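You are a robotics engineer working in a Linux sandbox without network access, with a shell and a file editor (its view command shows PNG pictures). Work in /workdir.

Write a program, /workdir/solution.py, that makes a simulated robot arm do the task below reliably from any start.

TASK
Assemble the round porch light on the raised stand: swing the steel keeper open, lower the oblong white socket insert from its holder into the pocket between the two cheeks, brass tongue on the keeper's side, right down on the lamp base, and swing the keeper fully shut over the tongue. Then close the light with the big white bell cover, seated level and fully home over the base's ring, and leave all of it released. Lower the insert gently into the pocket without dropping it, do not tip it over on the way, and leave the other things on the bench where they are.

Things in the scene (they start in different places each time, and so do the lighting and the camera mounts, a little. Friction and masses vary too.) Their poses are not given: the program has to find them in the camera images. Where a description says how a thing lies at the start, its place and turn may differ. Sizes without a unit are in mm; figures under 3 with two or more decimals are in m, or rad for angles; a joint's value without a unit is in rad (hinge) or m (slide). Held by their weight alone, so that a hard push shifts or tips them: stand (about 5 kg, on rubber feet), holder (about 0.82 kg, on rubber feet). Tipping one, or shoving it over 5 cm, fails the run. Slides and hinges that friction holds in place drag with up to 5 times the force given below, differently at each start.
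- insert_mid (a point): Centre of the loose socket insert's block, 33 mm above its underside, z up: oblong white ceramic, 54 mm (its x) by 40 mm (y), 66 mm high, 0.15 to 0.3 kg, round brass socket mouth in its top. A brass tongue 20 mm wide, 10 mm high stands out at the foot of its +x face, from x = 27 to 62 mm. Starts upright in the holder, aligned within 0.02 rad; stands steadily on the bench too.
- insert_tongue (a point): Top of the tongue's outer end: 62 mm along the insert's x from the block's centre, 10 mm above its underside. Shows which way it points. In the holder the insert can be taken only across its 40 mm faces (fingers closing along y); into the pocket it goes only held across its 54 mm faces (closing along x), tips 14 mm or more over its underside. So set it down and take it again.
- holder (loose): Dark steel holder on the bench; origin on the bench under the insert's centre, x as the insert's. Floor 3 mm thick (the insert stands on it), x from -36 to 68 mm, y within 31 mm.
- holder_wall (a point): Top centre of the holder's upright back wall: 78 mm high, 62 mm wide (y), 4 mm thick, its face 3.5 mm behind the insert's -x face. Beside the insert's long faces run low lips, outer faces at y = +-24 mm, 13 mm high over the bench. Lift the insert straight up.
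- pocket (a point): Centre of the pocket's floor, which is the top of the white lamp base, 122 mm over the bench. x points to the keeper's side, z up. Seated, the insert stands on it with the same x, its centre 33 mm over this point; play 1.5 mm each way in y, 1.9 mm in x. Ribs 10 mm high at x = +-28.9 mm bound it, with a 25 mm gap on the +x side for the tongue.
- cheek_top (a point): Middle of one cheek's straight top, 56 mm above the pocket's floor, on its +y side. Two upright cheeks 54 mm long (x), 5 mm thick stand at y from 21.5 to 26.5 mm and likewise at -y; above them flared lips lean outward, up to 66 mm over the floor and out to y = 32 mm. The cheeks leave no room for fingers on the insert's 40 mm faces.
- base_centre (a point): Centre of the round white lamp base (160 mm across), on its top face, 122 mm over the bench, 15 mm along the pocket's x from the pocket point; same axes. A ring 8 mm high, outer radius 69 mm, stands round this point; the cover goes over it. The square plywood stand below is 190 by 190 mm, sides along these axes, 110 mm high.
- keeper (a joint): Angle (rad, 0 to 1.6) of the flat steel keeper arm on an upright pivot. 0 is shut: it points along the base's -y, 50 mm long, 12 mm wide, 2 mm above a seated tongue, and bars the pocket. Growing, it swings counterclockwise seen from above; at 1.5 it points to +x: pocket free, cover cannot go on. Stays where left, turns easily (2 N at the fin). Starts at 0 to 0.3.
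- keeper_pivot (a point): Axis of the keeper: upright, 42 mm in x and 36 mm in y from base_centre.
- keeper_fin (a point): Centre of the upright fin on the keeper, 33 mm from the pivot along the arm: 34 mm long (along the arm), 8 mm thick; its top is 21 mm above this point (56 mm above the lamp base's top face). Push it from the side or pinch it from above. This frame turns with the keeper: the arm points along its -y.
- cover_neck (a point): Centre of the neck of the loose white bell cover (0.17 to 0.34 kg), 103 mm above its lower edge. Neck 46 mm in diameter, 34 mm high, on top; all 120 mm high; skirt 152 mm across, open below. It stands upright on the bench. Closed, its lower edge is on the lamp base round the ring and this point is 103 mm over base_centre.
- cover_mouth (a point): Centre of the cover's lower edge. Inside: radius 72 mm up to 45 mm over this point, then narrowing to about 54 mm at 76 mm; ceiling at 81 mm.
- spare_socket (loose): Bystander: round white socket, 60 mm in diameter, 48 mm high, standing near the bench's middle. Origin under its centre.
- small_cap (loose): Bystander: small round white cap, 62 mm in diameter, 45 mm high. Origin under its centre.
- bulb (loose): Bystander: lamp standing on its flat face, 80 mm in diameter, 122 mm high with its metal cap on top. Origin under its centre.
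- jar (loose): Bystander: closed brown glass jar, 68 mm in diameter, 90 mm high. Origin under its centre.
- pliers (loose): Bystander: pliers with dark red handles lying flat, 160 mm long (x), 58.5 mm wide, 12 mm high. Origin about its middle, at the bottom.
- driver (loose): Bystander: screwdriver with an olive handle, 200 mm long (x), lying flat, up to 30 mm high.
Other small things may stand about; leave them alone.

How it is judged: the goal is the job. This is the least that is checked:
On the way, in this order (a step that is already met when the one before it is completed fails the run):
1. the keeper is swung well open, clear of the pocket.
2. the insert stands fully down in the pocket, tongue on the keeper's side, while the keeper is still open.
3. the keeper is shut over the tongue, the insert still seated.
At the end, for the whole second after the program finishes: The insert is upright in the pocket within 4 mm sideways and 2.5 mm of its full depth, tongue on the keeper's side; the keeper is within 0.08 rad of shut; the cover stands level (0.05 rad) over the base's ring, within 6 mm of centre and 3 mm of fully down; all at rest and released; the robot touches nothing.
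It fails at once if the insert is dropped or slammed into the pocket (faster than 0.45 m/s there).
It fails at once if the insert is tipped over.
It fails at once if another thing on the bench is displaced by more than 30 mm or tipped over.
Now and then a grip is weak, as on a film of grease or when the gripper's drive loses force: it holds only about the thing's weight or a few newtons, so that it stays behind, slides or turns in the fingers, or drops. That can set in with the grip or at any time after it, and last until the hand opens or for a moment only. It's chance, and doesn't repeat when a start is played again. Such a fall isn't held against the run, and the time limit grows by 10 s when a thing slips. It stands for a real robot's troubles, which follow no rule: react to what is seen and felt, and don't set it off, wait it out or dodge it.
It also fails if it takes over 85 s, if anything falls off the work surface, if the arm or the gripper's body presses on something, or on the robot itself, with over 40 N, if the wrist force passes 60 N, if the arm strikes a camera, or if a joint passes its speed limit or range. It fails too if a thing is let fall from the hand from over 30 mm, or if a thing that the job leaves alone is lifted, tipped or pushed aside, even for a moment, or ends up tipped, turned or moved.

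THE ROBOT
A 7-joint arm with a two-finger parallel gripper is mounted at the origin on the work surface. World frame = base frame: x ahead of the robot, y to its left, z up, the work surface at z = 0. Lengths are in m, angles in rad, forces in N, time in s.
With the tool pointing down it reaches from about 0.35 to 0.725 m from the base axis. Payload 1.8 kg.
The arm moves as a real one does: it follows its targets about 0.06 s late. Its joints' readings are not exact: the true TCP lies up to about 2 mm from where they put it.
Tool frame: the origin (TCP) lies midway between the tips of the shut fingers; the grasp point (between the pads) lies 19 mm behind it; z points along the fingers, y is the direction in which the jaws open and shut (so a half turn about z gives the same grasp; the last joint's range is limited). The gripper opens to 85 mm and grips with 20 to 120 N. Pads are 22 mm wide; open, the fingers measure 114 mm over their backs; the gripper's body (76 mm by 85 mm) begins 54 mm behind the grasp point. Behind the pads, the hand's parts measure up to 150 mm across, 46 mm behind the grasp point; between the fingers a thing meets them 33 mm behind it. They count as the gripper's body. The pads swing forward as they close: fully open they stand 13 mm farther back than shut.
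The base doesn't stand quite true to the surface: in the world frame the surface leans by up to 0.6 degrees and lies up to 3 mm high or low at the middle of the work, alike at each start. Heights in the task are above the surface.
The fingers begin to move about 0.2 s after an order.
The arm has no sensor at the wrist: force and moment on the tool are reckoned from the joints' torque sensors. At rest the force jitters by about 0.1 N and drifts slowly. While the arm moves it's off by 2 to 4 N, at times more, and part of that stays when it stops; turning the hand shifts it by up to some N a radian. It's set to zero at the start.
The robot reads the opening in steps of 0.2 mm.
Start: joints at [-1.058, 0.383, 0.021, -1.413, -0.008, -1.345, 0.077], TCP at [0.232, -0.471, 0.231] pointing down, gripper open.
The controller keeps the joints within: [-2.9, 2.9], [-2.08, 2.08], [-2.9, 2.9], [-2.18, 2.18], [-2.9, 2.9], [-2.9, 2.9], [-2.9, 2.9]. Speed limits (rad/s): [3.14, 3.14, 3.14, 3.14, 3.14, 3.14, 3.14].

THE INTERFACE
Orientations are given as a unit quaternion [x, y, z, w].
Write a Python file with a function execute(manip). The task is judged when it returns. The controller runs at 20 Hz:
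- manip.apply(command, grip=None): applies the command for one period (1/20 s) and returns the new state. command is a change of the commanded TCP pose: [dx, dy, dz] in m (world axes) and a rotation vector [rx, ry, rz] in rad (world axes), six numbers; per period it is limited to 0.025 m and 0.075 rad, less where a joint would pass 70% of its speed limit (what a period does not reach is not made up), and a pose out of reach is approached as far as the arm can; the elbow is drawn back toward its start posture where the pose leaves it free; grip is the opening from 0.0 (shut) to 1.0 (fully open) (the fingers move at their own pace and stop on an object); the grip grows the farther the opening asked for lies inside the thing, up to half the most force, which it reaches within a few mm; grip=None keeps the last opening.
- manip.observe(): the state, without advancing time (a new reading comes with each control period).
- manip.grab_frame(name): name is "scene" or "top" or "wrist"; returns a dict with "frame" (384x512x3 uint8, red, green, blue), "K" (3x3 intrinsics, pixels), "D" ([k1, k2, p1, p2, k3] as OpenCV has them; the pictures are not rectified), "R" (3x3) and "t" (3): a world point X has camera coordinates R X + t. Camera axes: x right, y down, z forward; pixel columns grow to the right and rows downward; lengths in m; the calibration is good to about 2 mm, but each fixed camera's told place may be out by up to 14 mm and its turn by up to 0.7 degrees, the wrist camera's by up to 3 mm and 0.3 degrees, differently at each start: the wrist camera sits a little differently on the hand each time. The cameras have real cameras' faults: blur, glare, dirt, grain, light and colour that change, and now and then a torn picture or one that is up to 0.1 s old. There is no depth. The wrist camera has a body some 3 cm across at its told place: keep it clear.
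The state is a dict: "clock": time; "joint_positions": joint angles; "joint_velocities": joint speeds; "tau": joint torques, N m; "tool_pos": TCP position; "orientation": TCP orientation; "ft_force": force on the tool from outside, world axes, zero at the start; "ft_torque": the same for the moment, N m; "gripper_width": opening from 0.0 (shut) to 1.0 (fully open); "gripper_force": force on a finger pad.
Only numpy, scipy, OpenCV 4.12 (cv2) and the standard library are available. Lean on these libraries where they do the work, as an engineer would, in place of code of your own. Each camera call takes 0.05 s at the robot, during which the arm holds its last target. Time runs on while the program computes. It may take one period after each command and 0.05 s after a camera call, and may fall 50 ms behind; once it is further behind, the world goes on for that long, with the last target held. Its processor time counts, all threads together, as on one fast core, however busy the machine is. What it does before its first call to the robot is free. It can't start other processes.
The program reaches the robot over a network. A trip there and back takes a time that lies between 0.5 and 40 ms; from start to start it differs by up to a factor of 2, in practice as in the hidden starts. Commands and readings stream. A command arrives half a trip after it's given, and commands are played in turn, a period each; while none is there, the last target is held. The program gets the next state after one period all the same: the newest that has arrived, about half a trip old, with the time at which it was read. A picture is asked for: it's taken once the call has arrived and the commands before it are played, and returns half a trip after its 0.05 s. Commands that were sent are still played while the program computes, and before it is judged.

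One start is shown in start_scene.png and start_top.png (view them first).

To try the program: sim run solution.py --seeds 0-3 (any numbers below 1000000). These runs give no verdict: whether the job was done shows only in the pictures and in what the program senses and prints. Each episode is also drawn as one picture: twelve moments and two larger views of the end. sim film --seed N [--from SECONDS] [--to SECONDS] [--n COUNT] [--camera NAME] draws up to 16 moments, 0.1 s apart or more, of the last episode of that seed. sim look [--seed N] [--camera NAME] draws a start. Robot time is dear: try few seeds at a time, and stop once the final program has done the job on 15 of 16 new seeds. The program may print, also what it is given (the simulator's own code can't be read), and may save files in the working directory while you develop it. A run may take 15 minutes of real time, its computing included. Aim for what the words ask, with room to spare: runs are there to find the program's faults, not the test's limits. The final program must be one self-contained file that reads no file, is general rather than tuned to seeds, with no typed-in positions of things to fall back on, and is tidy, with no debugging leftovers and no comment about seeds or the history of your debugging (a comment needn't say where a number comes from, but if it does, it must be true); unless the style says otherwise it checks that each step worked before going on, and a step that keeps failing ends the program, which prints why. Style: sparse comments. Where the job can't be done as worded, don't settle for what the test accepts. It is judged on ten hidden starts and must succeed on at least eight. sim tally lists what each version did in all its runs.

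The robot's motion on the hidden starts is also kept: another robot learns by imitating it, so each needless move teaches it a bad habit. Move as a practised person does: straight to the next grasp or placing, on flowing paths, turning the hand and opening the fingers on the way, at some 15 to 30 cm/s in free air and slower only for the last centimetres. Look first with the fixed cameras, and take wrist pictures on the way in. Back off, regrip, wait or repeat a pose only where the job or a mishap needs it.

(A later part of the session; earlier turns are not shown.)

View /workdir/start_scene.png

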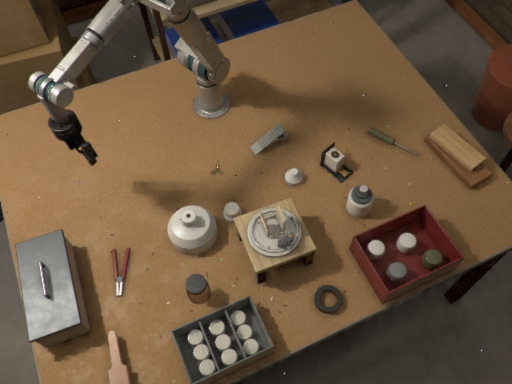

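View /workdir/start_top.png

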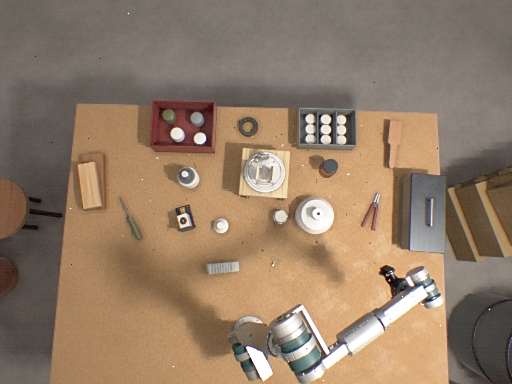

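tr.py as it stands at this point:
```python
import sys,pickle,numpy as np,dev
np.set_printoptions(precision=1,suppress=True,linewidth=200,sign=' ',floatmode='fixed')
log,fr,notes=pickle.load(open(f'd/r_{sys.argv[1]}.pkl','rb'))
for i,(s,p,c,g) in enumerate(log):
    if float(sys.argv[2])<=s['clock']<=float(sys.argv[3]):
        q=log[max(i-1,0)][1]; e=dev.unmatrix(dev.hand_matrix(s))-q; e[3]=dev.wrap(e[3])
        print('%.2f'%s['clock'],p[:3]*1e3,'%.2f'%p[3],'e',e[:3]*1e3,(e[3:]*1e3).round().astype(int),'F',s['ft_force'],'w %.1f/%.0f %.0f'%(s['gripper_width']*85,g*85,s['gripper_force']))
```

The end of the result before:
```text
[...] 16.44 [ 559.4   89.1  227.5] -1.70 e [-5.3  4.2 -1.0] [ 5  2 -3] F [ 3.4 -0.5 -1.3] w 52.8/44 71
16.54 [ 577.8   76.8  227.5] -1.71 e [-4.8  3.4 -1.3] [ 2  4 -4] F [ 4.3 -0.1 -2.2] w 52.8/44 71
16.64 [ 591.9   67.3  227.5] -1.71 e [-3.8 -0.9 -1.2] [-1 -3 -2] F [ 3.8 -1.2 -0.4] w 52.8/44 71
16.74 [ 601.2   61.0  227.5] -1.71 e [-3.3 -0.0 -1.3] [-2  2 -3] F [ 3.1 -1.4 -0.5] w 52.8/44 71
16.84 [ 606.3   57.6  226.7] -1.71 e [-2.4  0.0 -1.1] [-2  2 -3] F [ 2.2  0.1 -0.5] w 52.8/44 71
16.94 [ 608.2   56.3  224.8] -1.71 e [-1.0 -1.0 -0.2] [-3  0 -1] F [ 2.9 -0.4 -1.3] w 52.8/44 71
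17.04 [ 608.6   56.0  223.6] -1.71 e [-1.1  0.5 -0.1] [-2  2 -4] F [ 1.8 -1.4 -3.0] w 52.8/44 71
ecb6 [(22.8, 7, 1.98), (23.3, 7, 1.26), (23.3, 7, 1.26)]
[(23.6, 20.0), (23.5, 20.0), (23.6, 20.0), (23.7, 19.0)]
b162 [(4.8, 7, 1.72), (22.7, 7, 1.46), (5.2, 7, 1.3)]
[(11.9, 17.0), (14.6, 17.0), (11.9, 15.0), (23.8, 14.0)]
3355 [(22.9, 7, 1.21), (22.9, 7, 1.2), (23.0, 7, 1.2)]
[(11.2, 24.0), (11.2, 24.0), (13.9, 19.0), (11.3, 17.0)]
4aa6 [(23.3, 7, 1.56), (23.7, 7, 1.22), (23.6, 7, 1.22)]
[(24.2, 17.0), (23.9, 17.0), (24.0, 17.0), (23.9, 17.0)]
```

```bash
cd /workdir && python3 tr.py 3355 10.4 12; echo; python3 tr.py 3355 13.5 14.3; echo; python3 tr.py ecb6 21.9 24.2; python3 - <<'E'
import pickle,numpy as np
np.set_printoptions(precision=2,suppress=True)
log,fr,n=pickle.load(open(f'/workdir/d/r_ecb6.pkl','rb'))
for l in log:
    if 22.4<l[0]['clock']<23.1: print(round(l[0]['clock'],2),np.array(l[0]['joint_velocities']),l[2]*20)
E
```

```text
10.43 [ 346.1 -190.0   73.8] -0.09 e [ 2.2  2.0  4.9] [-10  -3   2] F [-5.1  0.3 -1.3] w 39.2/30 62
10.47 [ 346.0 -190.0   62.8] -0.09 e [ 1.9  1.9  5.1] [-11  -3   1] F [-4.2  1.0 -1.4] w 39.2/30 62
10.53 [ 346.0 -190.0   52.2] -0.09 e [ 1.8  1.8  5.1] [-12  -2   0] F [-5.2 -0.5 -2.5] w 39.2/30 62
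10.57 [ 346.0 -190.0   43.0] -0.09 e [ 1.8  2.0  5.0] [-13  -2   0] F [-4.8 -0.2 -2.7] w 39.2/30 62
10.62 [ 346.0 -190.0   36.1] -0.09 e [ 1.6  1.9  4.5] [-13  -2   0] F [-5.3  0.3 -3.1] w 39.2/30 62
10.68 [ 346.0 -190.0   32.0] -0.09 e [ 1.2  1.6  3.9] [-13  -1   0] F [-5.9 -0.4 -3.7] w 39.2/30 62
10.72 [ 346.0 -190.0   30.2] -0.09 e [ 1.0  1.4  3.0] [-14   0   0] F [-5.3  0.3 -3.9] w 39.2/30 62
10.78 [ 346.0 -190.0   28.8] -0.09 e [ 0.8  0.8  2.0] [-11   0  -1] F [-6.2 -0.8 -3.7] w 39.2/30 62
10.82 [ 346.0 -190.0   27.5] -0.09 e [ 1.0  0.2  1.8] [-9 -2 -2] F [-4.3 -0.9 -2.7] w 39.2/30 62
10.88 [ 346.0 -190.0   26.3] -0.09 e [ 1.2  0.0  1.5] [-9 -3 -2] F [-5.2 -0.6 -2.3] w 39.2/30 62
10.93 [ 346.0 -190.0   25.0] -0.09 e [ 1.1 -0.0  1.3] [-8 -3 -2] F [-5.4 -1.4 -2.6] w 39.2/30 62
10.97 [ 346.0 -190.0   23.8] -0.09 e [ 1.0 -0.0  1.0] [-7 -2 -2] F [-6.2 -0.9 -3.0] w 39.2/30 62
11.03 [ 346.0 -190.0   22.5] -0.09 e [ 0.8 -0.1  0.8] [-6 -2 -2] F [-6.2 -0.5 -2.0] w 39.2/30 62
11.07 [ 346.0 -190.0   21.3] -0.09 e [ 0.6 -0.2  0.6] [-6 -2 -2] F [-4.9 -1.0 -2.7] w 39.2/30 62
11.12 [ 346.0 -190.0   20.0] -0.09 e [ 0.7 -0.2  1.6] [-6 -1 -2] F [-6.8 -0.1 13.9] w 39.2/30 64
11.18 [ 346.0 -190.0   20.7] -0.09 e [ 0.8 -0.2  2.9] [-2  0 -3] F [-8.4  0.7 22.1] w 39.2/85 65
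11.22 [ 346.0 -190.0   22.2] -0.09 e [ 0.8 -0.2  2.1] [-3 -1 -2] F [-7.2  0.9 22.9] w 39.2/85 65
11.28 [ 346.0 -190.0   22.9] -0.09 e [ 0.8 -0.2  0.7] [-2 -1 -3] F [-6.5  0.1 16.1] w 39.2/85 64
11.32 [ 346.0 -190.0   22.9] -0.09 e [ 0.8 -0.2  0.0] [-3 -1 -3] F [-5.1 -0.6 13.0] w 39.2/85 64
11.38 [ 346.0 -190.0   22.9] -0.09 e [ 1.1  0.4 -0.8] [-4 -1 -1] F [-5.0 -0.6 -0.7] w 43.9/85 0
11.43 [ 346.0 -190.0   23.3] -0.09 e [ 0.9  0.1 -0.3] [-1 -1 -2] F [-5.3 -0.7  1.7] w 51.1/85 0
11.47 [ 346.0 -190.0   24.9] -0.09 e [ 1.2  0.3 -1.0] [-4 -3  0] F [-4.5  1.3 -0.5] w 58.4/85 0
11.53 [ 346.0 -190.0   28.6] -0.09 e [ 0.2 -0.8 -2.0] [-1 -1 -3] F [-3.7 -1.6 -1.3] w 65.6/85 0
11.57 [ 346.0 -190.0   34.7] -0.10 e [-2.0  0.1 -3.4] [-7  3  2] F [-4.4 -0.7 -1.9] w 72.6/85 0
11.62 [ 346.0 -190.0   42.5] -0.12 e [-4.8 -0.1 -4.3] [-7 10  3] F [-6.5 -1.7 -1.2] w 79.2/85 0
11.68 [ 346.0 -190.0   50.3] -0.16 e [-4.5 -0.6 -4.7] [-2 10  1] F [-4.9 -1.1  0.5] w 84.6/85 0
11.72 [ 346.0 -190.0   56.3] -0.22 e [-3.4 -0.7 -4.6] [ 4  6  0] F [-4.1  0.9  0.7] w 85.0/85 0
11.78 [ 346.0 -190.0   59.9] -0.28 e [-2.4 -1.0 -3.9] [12  4 -1] F [-4.7 -0.8  1.8] w 85.0/85 0
11.82 [ 346.0 -190.0   61.4] -0.34 e [-1.5 -0.9 -3.0] [18  1 -2] F [-4.6  0.2  0.4] w 85.0/85 0
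11.88 [ 346.0 -190.0   61.8] -0.40 e [-0.9 -0.4 -2.3] [21  0 -2] F [-5.4 -0.2 -0.3] w 85.0/85 0
11.93 [ 346.0 -190.0   61.8] -0.46 e [-0.6  0.8 -1.6] [21  0 -1] F [-2.9 -0.0 -1.1] w 85.0/85 0
11.97 [ 346.0 -190.0   61.8] -0.53 e [-0.5  0.8 -0.6] [20 -1  0] F [-4.8  0.4 -0.0] w 85.0/85 0

13.53 [ 347.1 -192.0   26.0] -1.65 e [ 2.2 -1.7  1.8] [-5 -3  3] F [ 1.2 -3.2  0.0] w 85.0/44 0
13.58 [ 347.1 -192.0   25.1] -1.65 e [ 1.4 -1.8  1.0] [-6 -3  1] F [ 0.7 -2.7  0.1] w 85.0/44 0
13.63 [ 347.1 -192.0   25.0] -1.65 e [ 0.8 -2.1  0.4] [-7 -2  1] F [ 1.3 -2.1  0.3] w 85.0/44 0
13.68 [ 347.1 -192.0   25.0] -1.65 e [ 0.3 -2.4  0.1] [-8 -2  0] F [ 1.0 -2.4  0.5] w 85.0/44 0
13.73 [ 347.1 -192.0   25.0] -1.65 e [-0.2 -2.7  0.1] [-7 -3  0] F [ 1.7 -2.8 -0.1] w 80.5/44 0
13.78 [ 347.1 -192.0   25.0] -1.65 e [ 0.1 -1.7 -0.2] [-7 -1  0] F [ 0.7 -1.6  0.8] w 73.9/44 0
13.83 [ 347.1 -192.0   25.0] -1.65 e [ 0.2 -1.1 -0.4] [-5 -1 -1] F [ 0.2 -2.2  0.7] w 67.1/44 0
13.88 [ 347.1 -192.0   25.0] -1.65 e [ 0.3 -0.5 -0.6] [-5  0 -1] F [ 1.0 -2.4  0.4] w 60.1/44 0
13.93 [ 347.1 -192.0   25.0] -1.65 e [-0.3 -0.1 -0.2] [-2  0 -4] F [-4.8  0.2 18.1] w 53.0/44 63
13.98 [ 347.1 -192.0   25.4] -1.65 e [ 0.4 -0.7 -0.3] [ 0 -3 -2] F [ 0.9 -1.4 11.4] w 53.0/44 66
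14.03 [ 347.1 -192.0   27.2] -1.65 e [ 0.3 -0.6 -0.6] [-1 -2 -2] F [ 0.5 -2.0  8.0] w 53.0/44 65
14.08 [ 347.1 -192.0   31.3] -1.65 e [-0.3  0.1 -2.2] [-3  0 -3] F [ 1.6 -1.9 -4.4] w 53.0/44 64
14.13 [ 347.1 -192.0   38.2] -1.65 e [-2.4  1.5 -4.2] [-7  5 -8] F [ 1.1 -1.2 -4.8] w 53.0/44 64
14.18 [ 347.1 -192.0   47.4] -1.65 e [-4.8  2.2 -5.5] [ -4   6 -15] F [ 0.6 -1.2 -5.1] w 53.0/44 64
14.23 [ 347.1 -192.0   58.0] -1.65 e [-5.4  3.2 -6.4] [ -5   8 -16] F [ 1.1 -1.9 -4.1] w 53.0/44 64
14.28 [ 347.1 -192.0   69.0] -1.65 e [-4.6  3.1 -6.8] [ -5   8 -14] F [ 2.1 -0.5 -2.6] w 53.0/44 64

21.94 [ 745.9   53.6  177.6] -0.29 e [ 1.6 -5.3  6.5] [-6 -7 -1] F [ 3.6 -1.3  0.1] w 27.9/28 0
21.99 [ 745.9   53.6  171.9] -0.29 e [ 1.4 -5.5  5.1] [-7 -5  0] F [ 4.1  0.3 -0.1] w 27.9/28 0
22.04 [ 745.9   53.6  167.1] -0.29 e [ 1.1 -6.0  3.8] [-7 -3 -2] F [ 4.0 -0.7 -0.7] w 27.9/28 0
22.09 [ 745.9   53.6  163.6] -0.29 e [ 0.8 -4.8  2.7] [-6 -1 -1] F [ 3.6 -1.5  0.1] w 27.9/28 0
22.14 [ 745.9   53.5  161.5] -0.30 e [ 0.5 -3.0  1.7] [-5  1  1] F [ 2.2 -2.1 -0.8] w 27.9/15 0
22.19 [ 745.7   53.1  160.7] -0.31 e [ 0.5 -0.7  1.0] [-2  2  2] F [ 3.1 -0.3  0.0] w 27.9/15 0
22.24 [ 745.4   52.2  160.5] -0.33 e [ 0.6  2.5  0.7] [ 0  3  6] F [ 3.3 -0.5 -0.5] w 27.9/15 0
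22.29 [ 744.7   50.3  160.5] -0.37 e [ 0.1  5.3  0.1] [ 2  4  8] F [ 2.9 -0.4 -0.7] w 27.9/15 0
22.34 [ 743.4   47.3  160.5] -0.42 e [ 0.1  7.6 -0.2] [ 10   2   5] F [ 3.4 -1.3  0.3] w 22.2/15 0
22.39 [ 741.6   44.0  160.5] -0.48 e [-0.2 10.2 -0.8] [ 12   5   9] F [ 3.3  0.4  1.0] w 15.8/15 0
22.44 [ 739.4   40.7  160.5] -0.54 e [ 0.6  9.6 -1.1] [ 14   4   9] F [ 3.5  0.3 -0.0] w 15.1/15 2
22.49 [ 736.9   37.7  160.5] -0.61 e [ 2.6 13.6 -1.3] [ 12   6  23] F [ 6.5  3.3  3.3] w 15.1/15 3
22.54 [ 734.2   34.9  160.5] -0.67 e [ 4.5 17.3 -1.2] [ 18   3  26] F [ 9.8  5.0  1.3] w 15.1/15 3
22.59 [ 731.2   32.3  160.5] -0.73 e [ 5.8 19.6 -1.5] [ 18   6  32] F [ 10.2   5.4   1.9] w 15.1/15 4
22.64 [ 727.9   30.0  160.5] -0.79 e [ 7.0 18.0 -1.3] [ 20   2  29] F [11.2  4.9 -0.0] w 15.1/15 4
22.69 [ 724.7   28.1  160.5] -0.86 e [ 7.6 15.7 -1.2] [ 19   0  26] F [ 11.0   3.0   0.1] w 15.1/15 4
22.74 [ 721.4   26.6  160.5] -0.92 e [ 7.7 13.7 -1.3] [19 -1 23] F [ 9.4  2.4 -0.5] w 15.1/15 4
22.79 [ 718.3   25.6  160.5] -0.98 e [ 8.1 13.3 -1.4] [  7   1  25] F [11.5  3.8 -0.4] w 15.1/15 5
22.84 [ 715.4   25.0  160.5] -1.04 e [ 8.8 12.9 -1.5] [  5   1  26] F [12.1  2.5 -2.4] w 15.1/15 5
22.89 [ 712.6   24.7  160.5] -1.11 e [ 9.5 12.3 -1.5] [  5   1  27] F [14.3  3.7 -1.5] w 15.1/15 6
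22.94 [ 709.8   24.6  160.5] -1.17 e [ 9.8 11.6 -1.7] [  5   1  27] F [14.4  1.8 -1.7] w 15.1/15 6
22.99 [ 707.2   24.8  160.5] -1.23 e [ 9.9 10.7 -1.8] [  5   1  26] F [14.7  4.0 -2.3] w 15.1/15 6
23.04 [ 704.8   25.2  160.5] -1.29 e [ 9.7  9.7 -1.8] [  5   0  25] F [14.8  3.3 -2.0] w 15.1/15 7
23.09 [ 702.6   25.8  160.5] -1.36 e [ 9.2  8.7 -1.8] [  4   0  24] F [14.0  2.0 -3.8] w 15.1/15 7
23.14 [ 700.7   26.5  160.5] -1.42 e [ 8.2  7.8 -1.8] [  4   0  23] F [13.1  1.5 -4.7] w 15.1/15 6
23.19 [ 699.0   27.4  160.5] -1.48 e [ 7.3  7.1 -1.8] [  4   1  21] F [13.4  1.5 -5.1] w 15.1/15 6
23.24 [ 697.6   28.3  160.5] -1.54 e [ 6.8  6.6 -1.8] [  3   4  20] F [12.1  2.2 -4.8] w 15.1/15 6
23.29 [ 696.3   29.3  160.5] -1.61 e [ 6.5  6.0 -1.8] [  1   6  19] F [11.4  2.9 -4.8] w 15.1/15 5
23.34 [ 695.0   30.3  160.5] -1.67 e [ 6.7  5.5 -1.8] [  1   8  19] F [12.7  3.0 -6.0] w 15.1/15 6
23.39 [ 693.8   31.3  160.5] -1.73 e [ 7.2  5.0 -1.7] [  1   8  21] F [14.6  3.3 -4.5] w 15.1/15 6
23.44 [ 692.6   32.2  160.5] -1.78 e [ 7.9  4.6 -1.7] [  2   9  22] F [16.3  3.5 -5.3] w 15.1/15 7
23.49 [ 691.7   32.9  160.5] -1.82 e [ 8.6  4.1 -1.5] [  3   9  24] F [16.9  2.7 -5.6] w 15.1/15 7
23.54 [ 691.2   33.4  160.5] -1.85 e [ 9.2  3.6 -1.1] [  4   9  26] F [17.8  4.5 -7.1] w 15.1/15 8
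23.59 [ 691.0   33.6  160.5] -1.86 e [ 9.7  3.2 -1.1] [ 16   8  27] F [18.1  3.7 -6.5] w 15.1/15 8
23.64 [ 691.1   33.6  160.5] -1.86 e [ 9.8  3.2 -1.0] [ 14   9  28] F [18.3  3.8 -6.9] w 15.1/15 8
23.69 [ 691.3   33.5  160.5] -1.86 e [ 9.8  3.1 -0.9] [ 10  10  27] F [17.1  2.9 -6.9] w 15.1/20 8
23.74 [ 692.5   33.2  160.8] -1.86 e [ 9.5  3.3 -0.9] [  9   9  27] F [16.5  2.5 -7.1] w 15.1/20 8
23.79 [ 694.9   32.5  162.5] -1.86 e [ 8.4  3.6 -1.2] [  8   8  23] F [15.1  2.2 -8.1] w 15.1/20 7
23.84 [ 697.9   31.6  166.3] -1.86 e [ 6.1  4.3 -2.5] [  8   8  16] F [11.0  3.1 -8.3] w 15.1/20 6
23.89 [ 700.5   30.8  172.6] -1.86 e [ 1.1  5.1 -4.1] [ 6  6  1] F [-0.0  3.8 -2.8] w 19.6/20 1
23.94 [ 702.0   30.3  180.7] -1.86 e [-1.6  4.9 -4.2] [ 5  3 -6] F [ 0.3  3.9 -1.4] w 20.0/20 0
23.99 [ 702.5   30.2  188.9] -1.86 e [-1.5  4.0 -4.1] [ 5  1 -5] F [ 0.4  4.3  0.7] w 20.0/20 0
24.04 [ 702.5   30.2  195.3] -1.86 e [-0.2  3.2 -3.8] [ 5  1 -1] F [ 2.2  2.7  1.0] w 20.0/20 0
24.09 [ 702.5   30.2  199.3] -1.86 e [ 0.3  3.0 -4.3] [ 5  0 -1] F [ 0.4  2.8  1.2] w 20.0/20 0
24.14 [ 702.5   30.2  201.0] -1.86 e [-0.0  3.7 -4.8] [ 4  2 -4] F [ 0.3  3.3  0.4] w 20.0/20 0
24.19 [ 702.5   30.2  201.4] -1.86 e [-0.7  3.7 -4.5] [ 4  0 -6] F [ 0.1  3.8  1.3] w 20.0/20 0
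22.44 [-0.03 -0.02 -0.25  0.01  0.71  0.17  1.11] [-0.04 -0.07 -0.    0.21  0.11 -1.23]
22.49 [ 0.1  -0.   -0.26  0.01  0.3   0.03  1.09] [-0.05 -0.06 -0.    0.2   0.12 -1.24]
22.54 [ 0.08  0.   -0.23  0.01  0.3   0.02  1.1 ] [-0.05 -0.06 -0.    0.19  0.13 -1.24]
22.59 [ 0.06 -0.01 -0.27  0.    0.16 -0.03  1.11] [-0.06 -0.05 -0.    0.19  0.14 -1.24]
22.64 [ 0.05 -0.02 -0.3  -0.03  0.15 -0.07  1.13] [-0.06 -0.05 -0.    0.18  0.14 -1.25]
22.69 [ 0.05 -0.04 -0.3  -0.06  0.15 -0.1   1.14] [-0.06 -0.04 -0.    0.17  0.14 -1.25]
22.74 [ 0.07 -0.04 -0.3  -0.07  0.23 -0.09  1.17] [-0.07 -0.03 -0.    0.17  0.13 -1.25]
22.79 [ 0.09 -0.03 -0.27 -0.05  0.22 -0.06  1.98] [-0.06 -0.02 -0.    0.16  0.14 -1.25]
22.84 [ 0.09 -0.02 -0.26 -0.03  0.19 -0.05  1.19] [-0.06 -0.01 -0.    0.15  0.14 -1.25]
22.89 [ 0.1  -0.01 -0.26 -0.02  0.17 -0.09  1.2 ] [-0.06 -0.01 -0.    0.14  0.14 -1.25]
22.94 [ 0.11  0.   -0.25 -0.    0.16 -0.11  1.21] [-0.05 -0.   -0.    0.14  0.15 -1.25]
22.99 [ 0.11  0.   -0.25 -0.    0.16 -0.13  1.22] [-0.05  0.   -0.    0.13  0.15 -1.25]
23.04 [ 0.11  0.   -0.24 -0.    0.15 -0.14  1.23] [-0.05  0.01 -0.    0.12  0.15 -1.25]
23.09 [ 0.11  0.   -0.23 -0.    0.14 -0.16  1.23] [-0.04  0.01 -0.    0.11  0.15 -1.25]
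```

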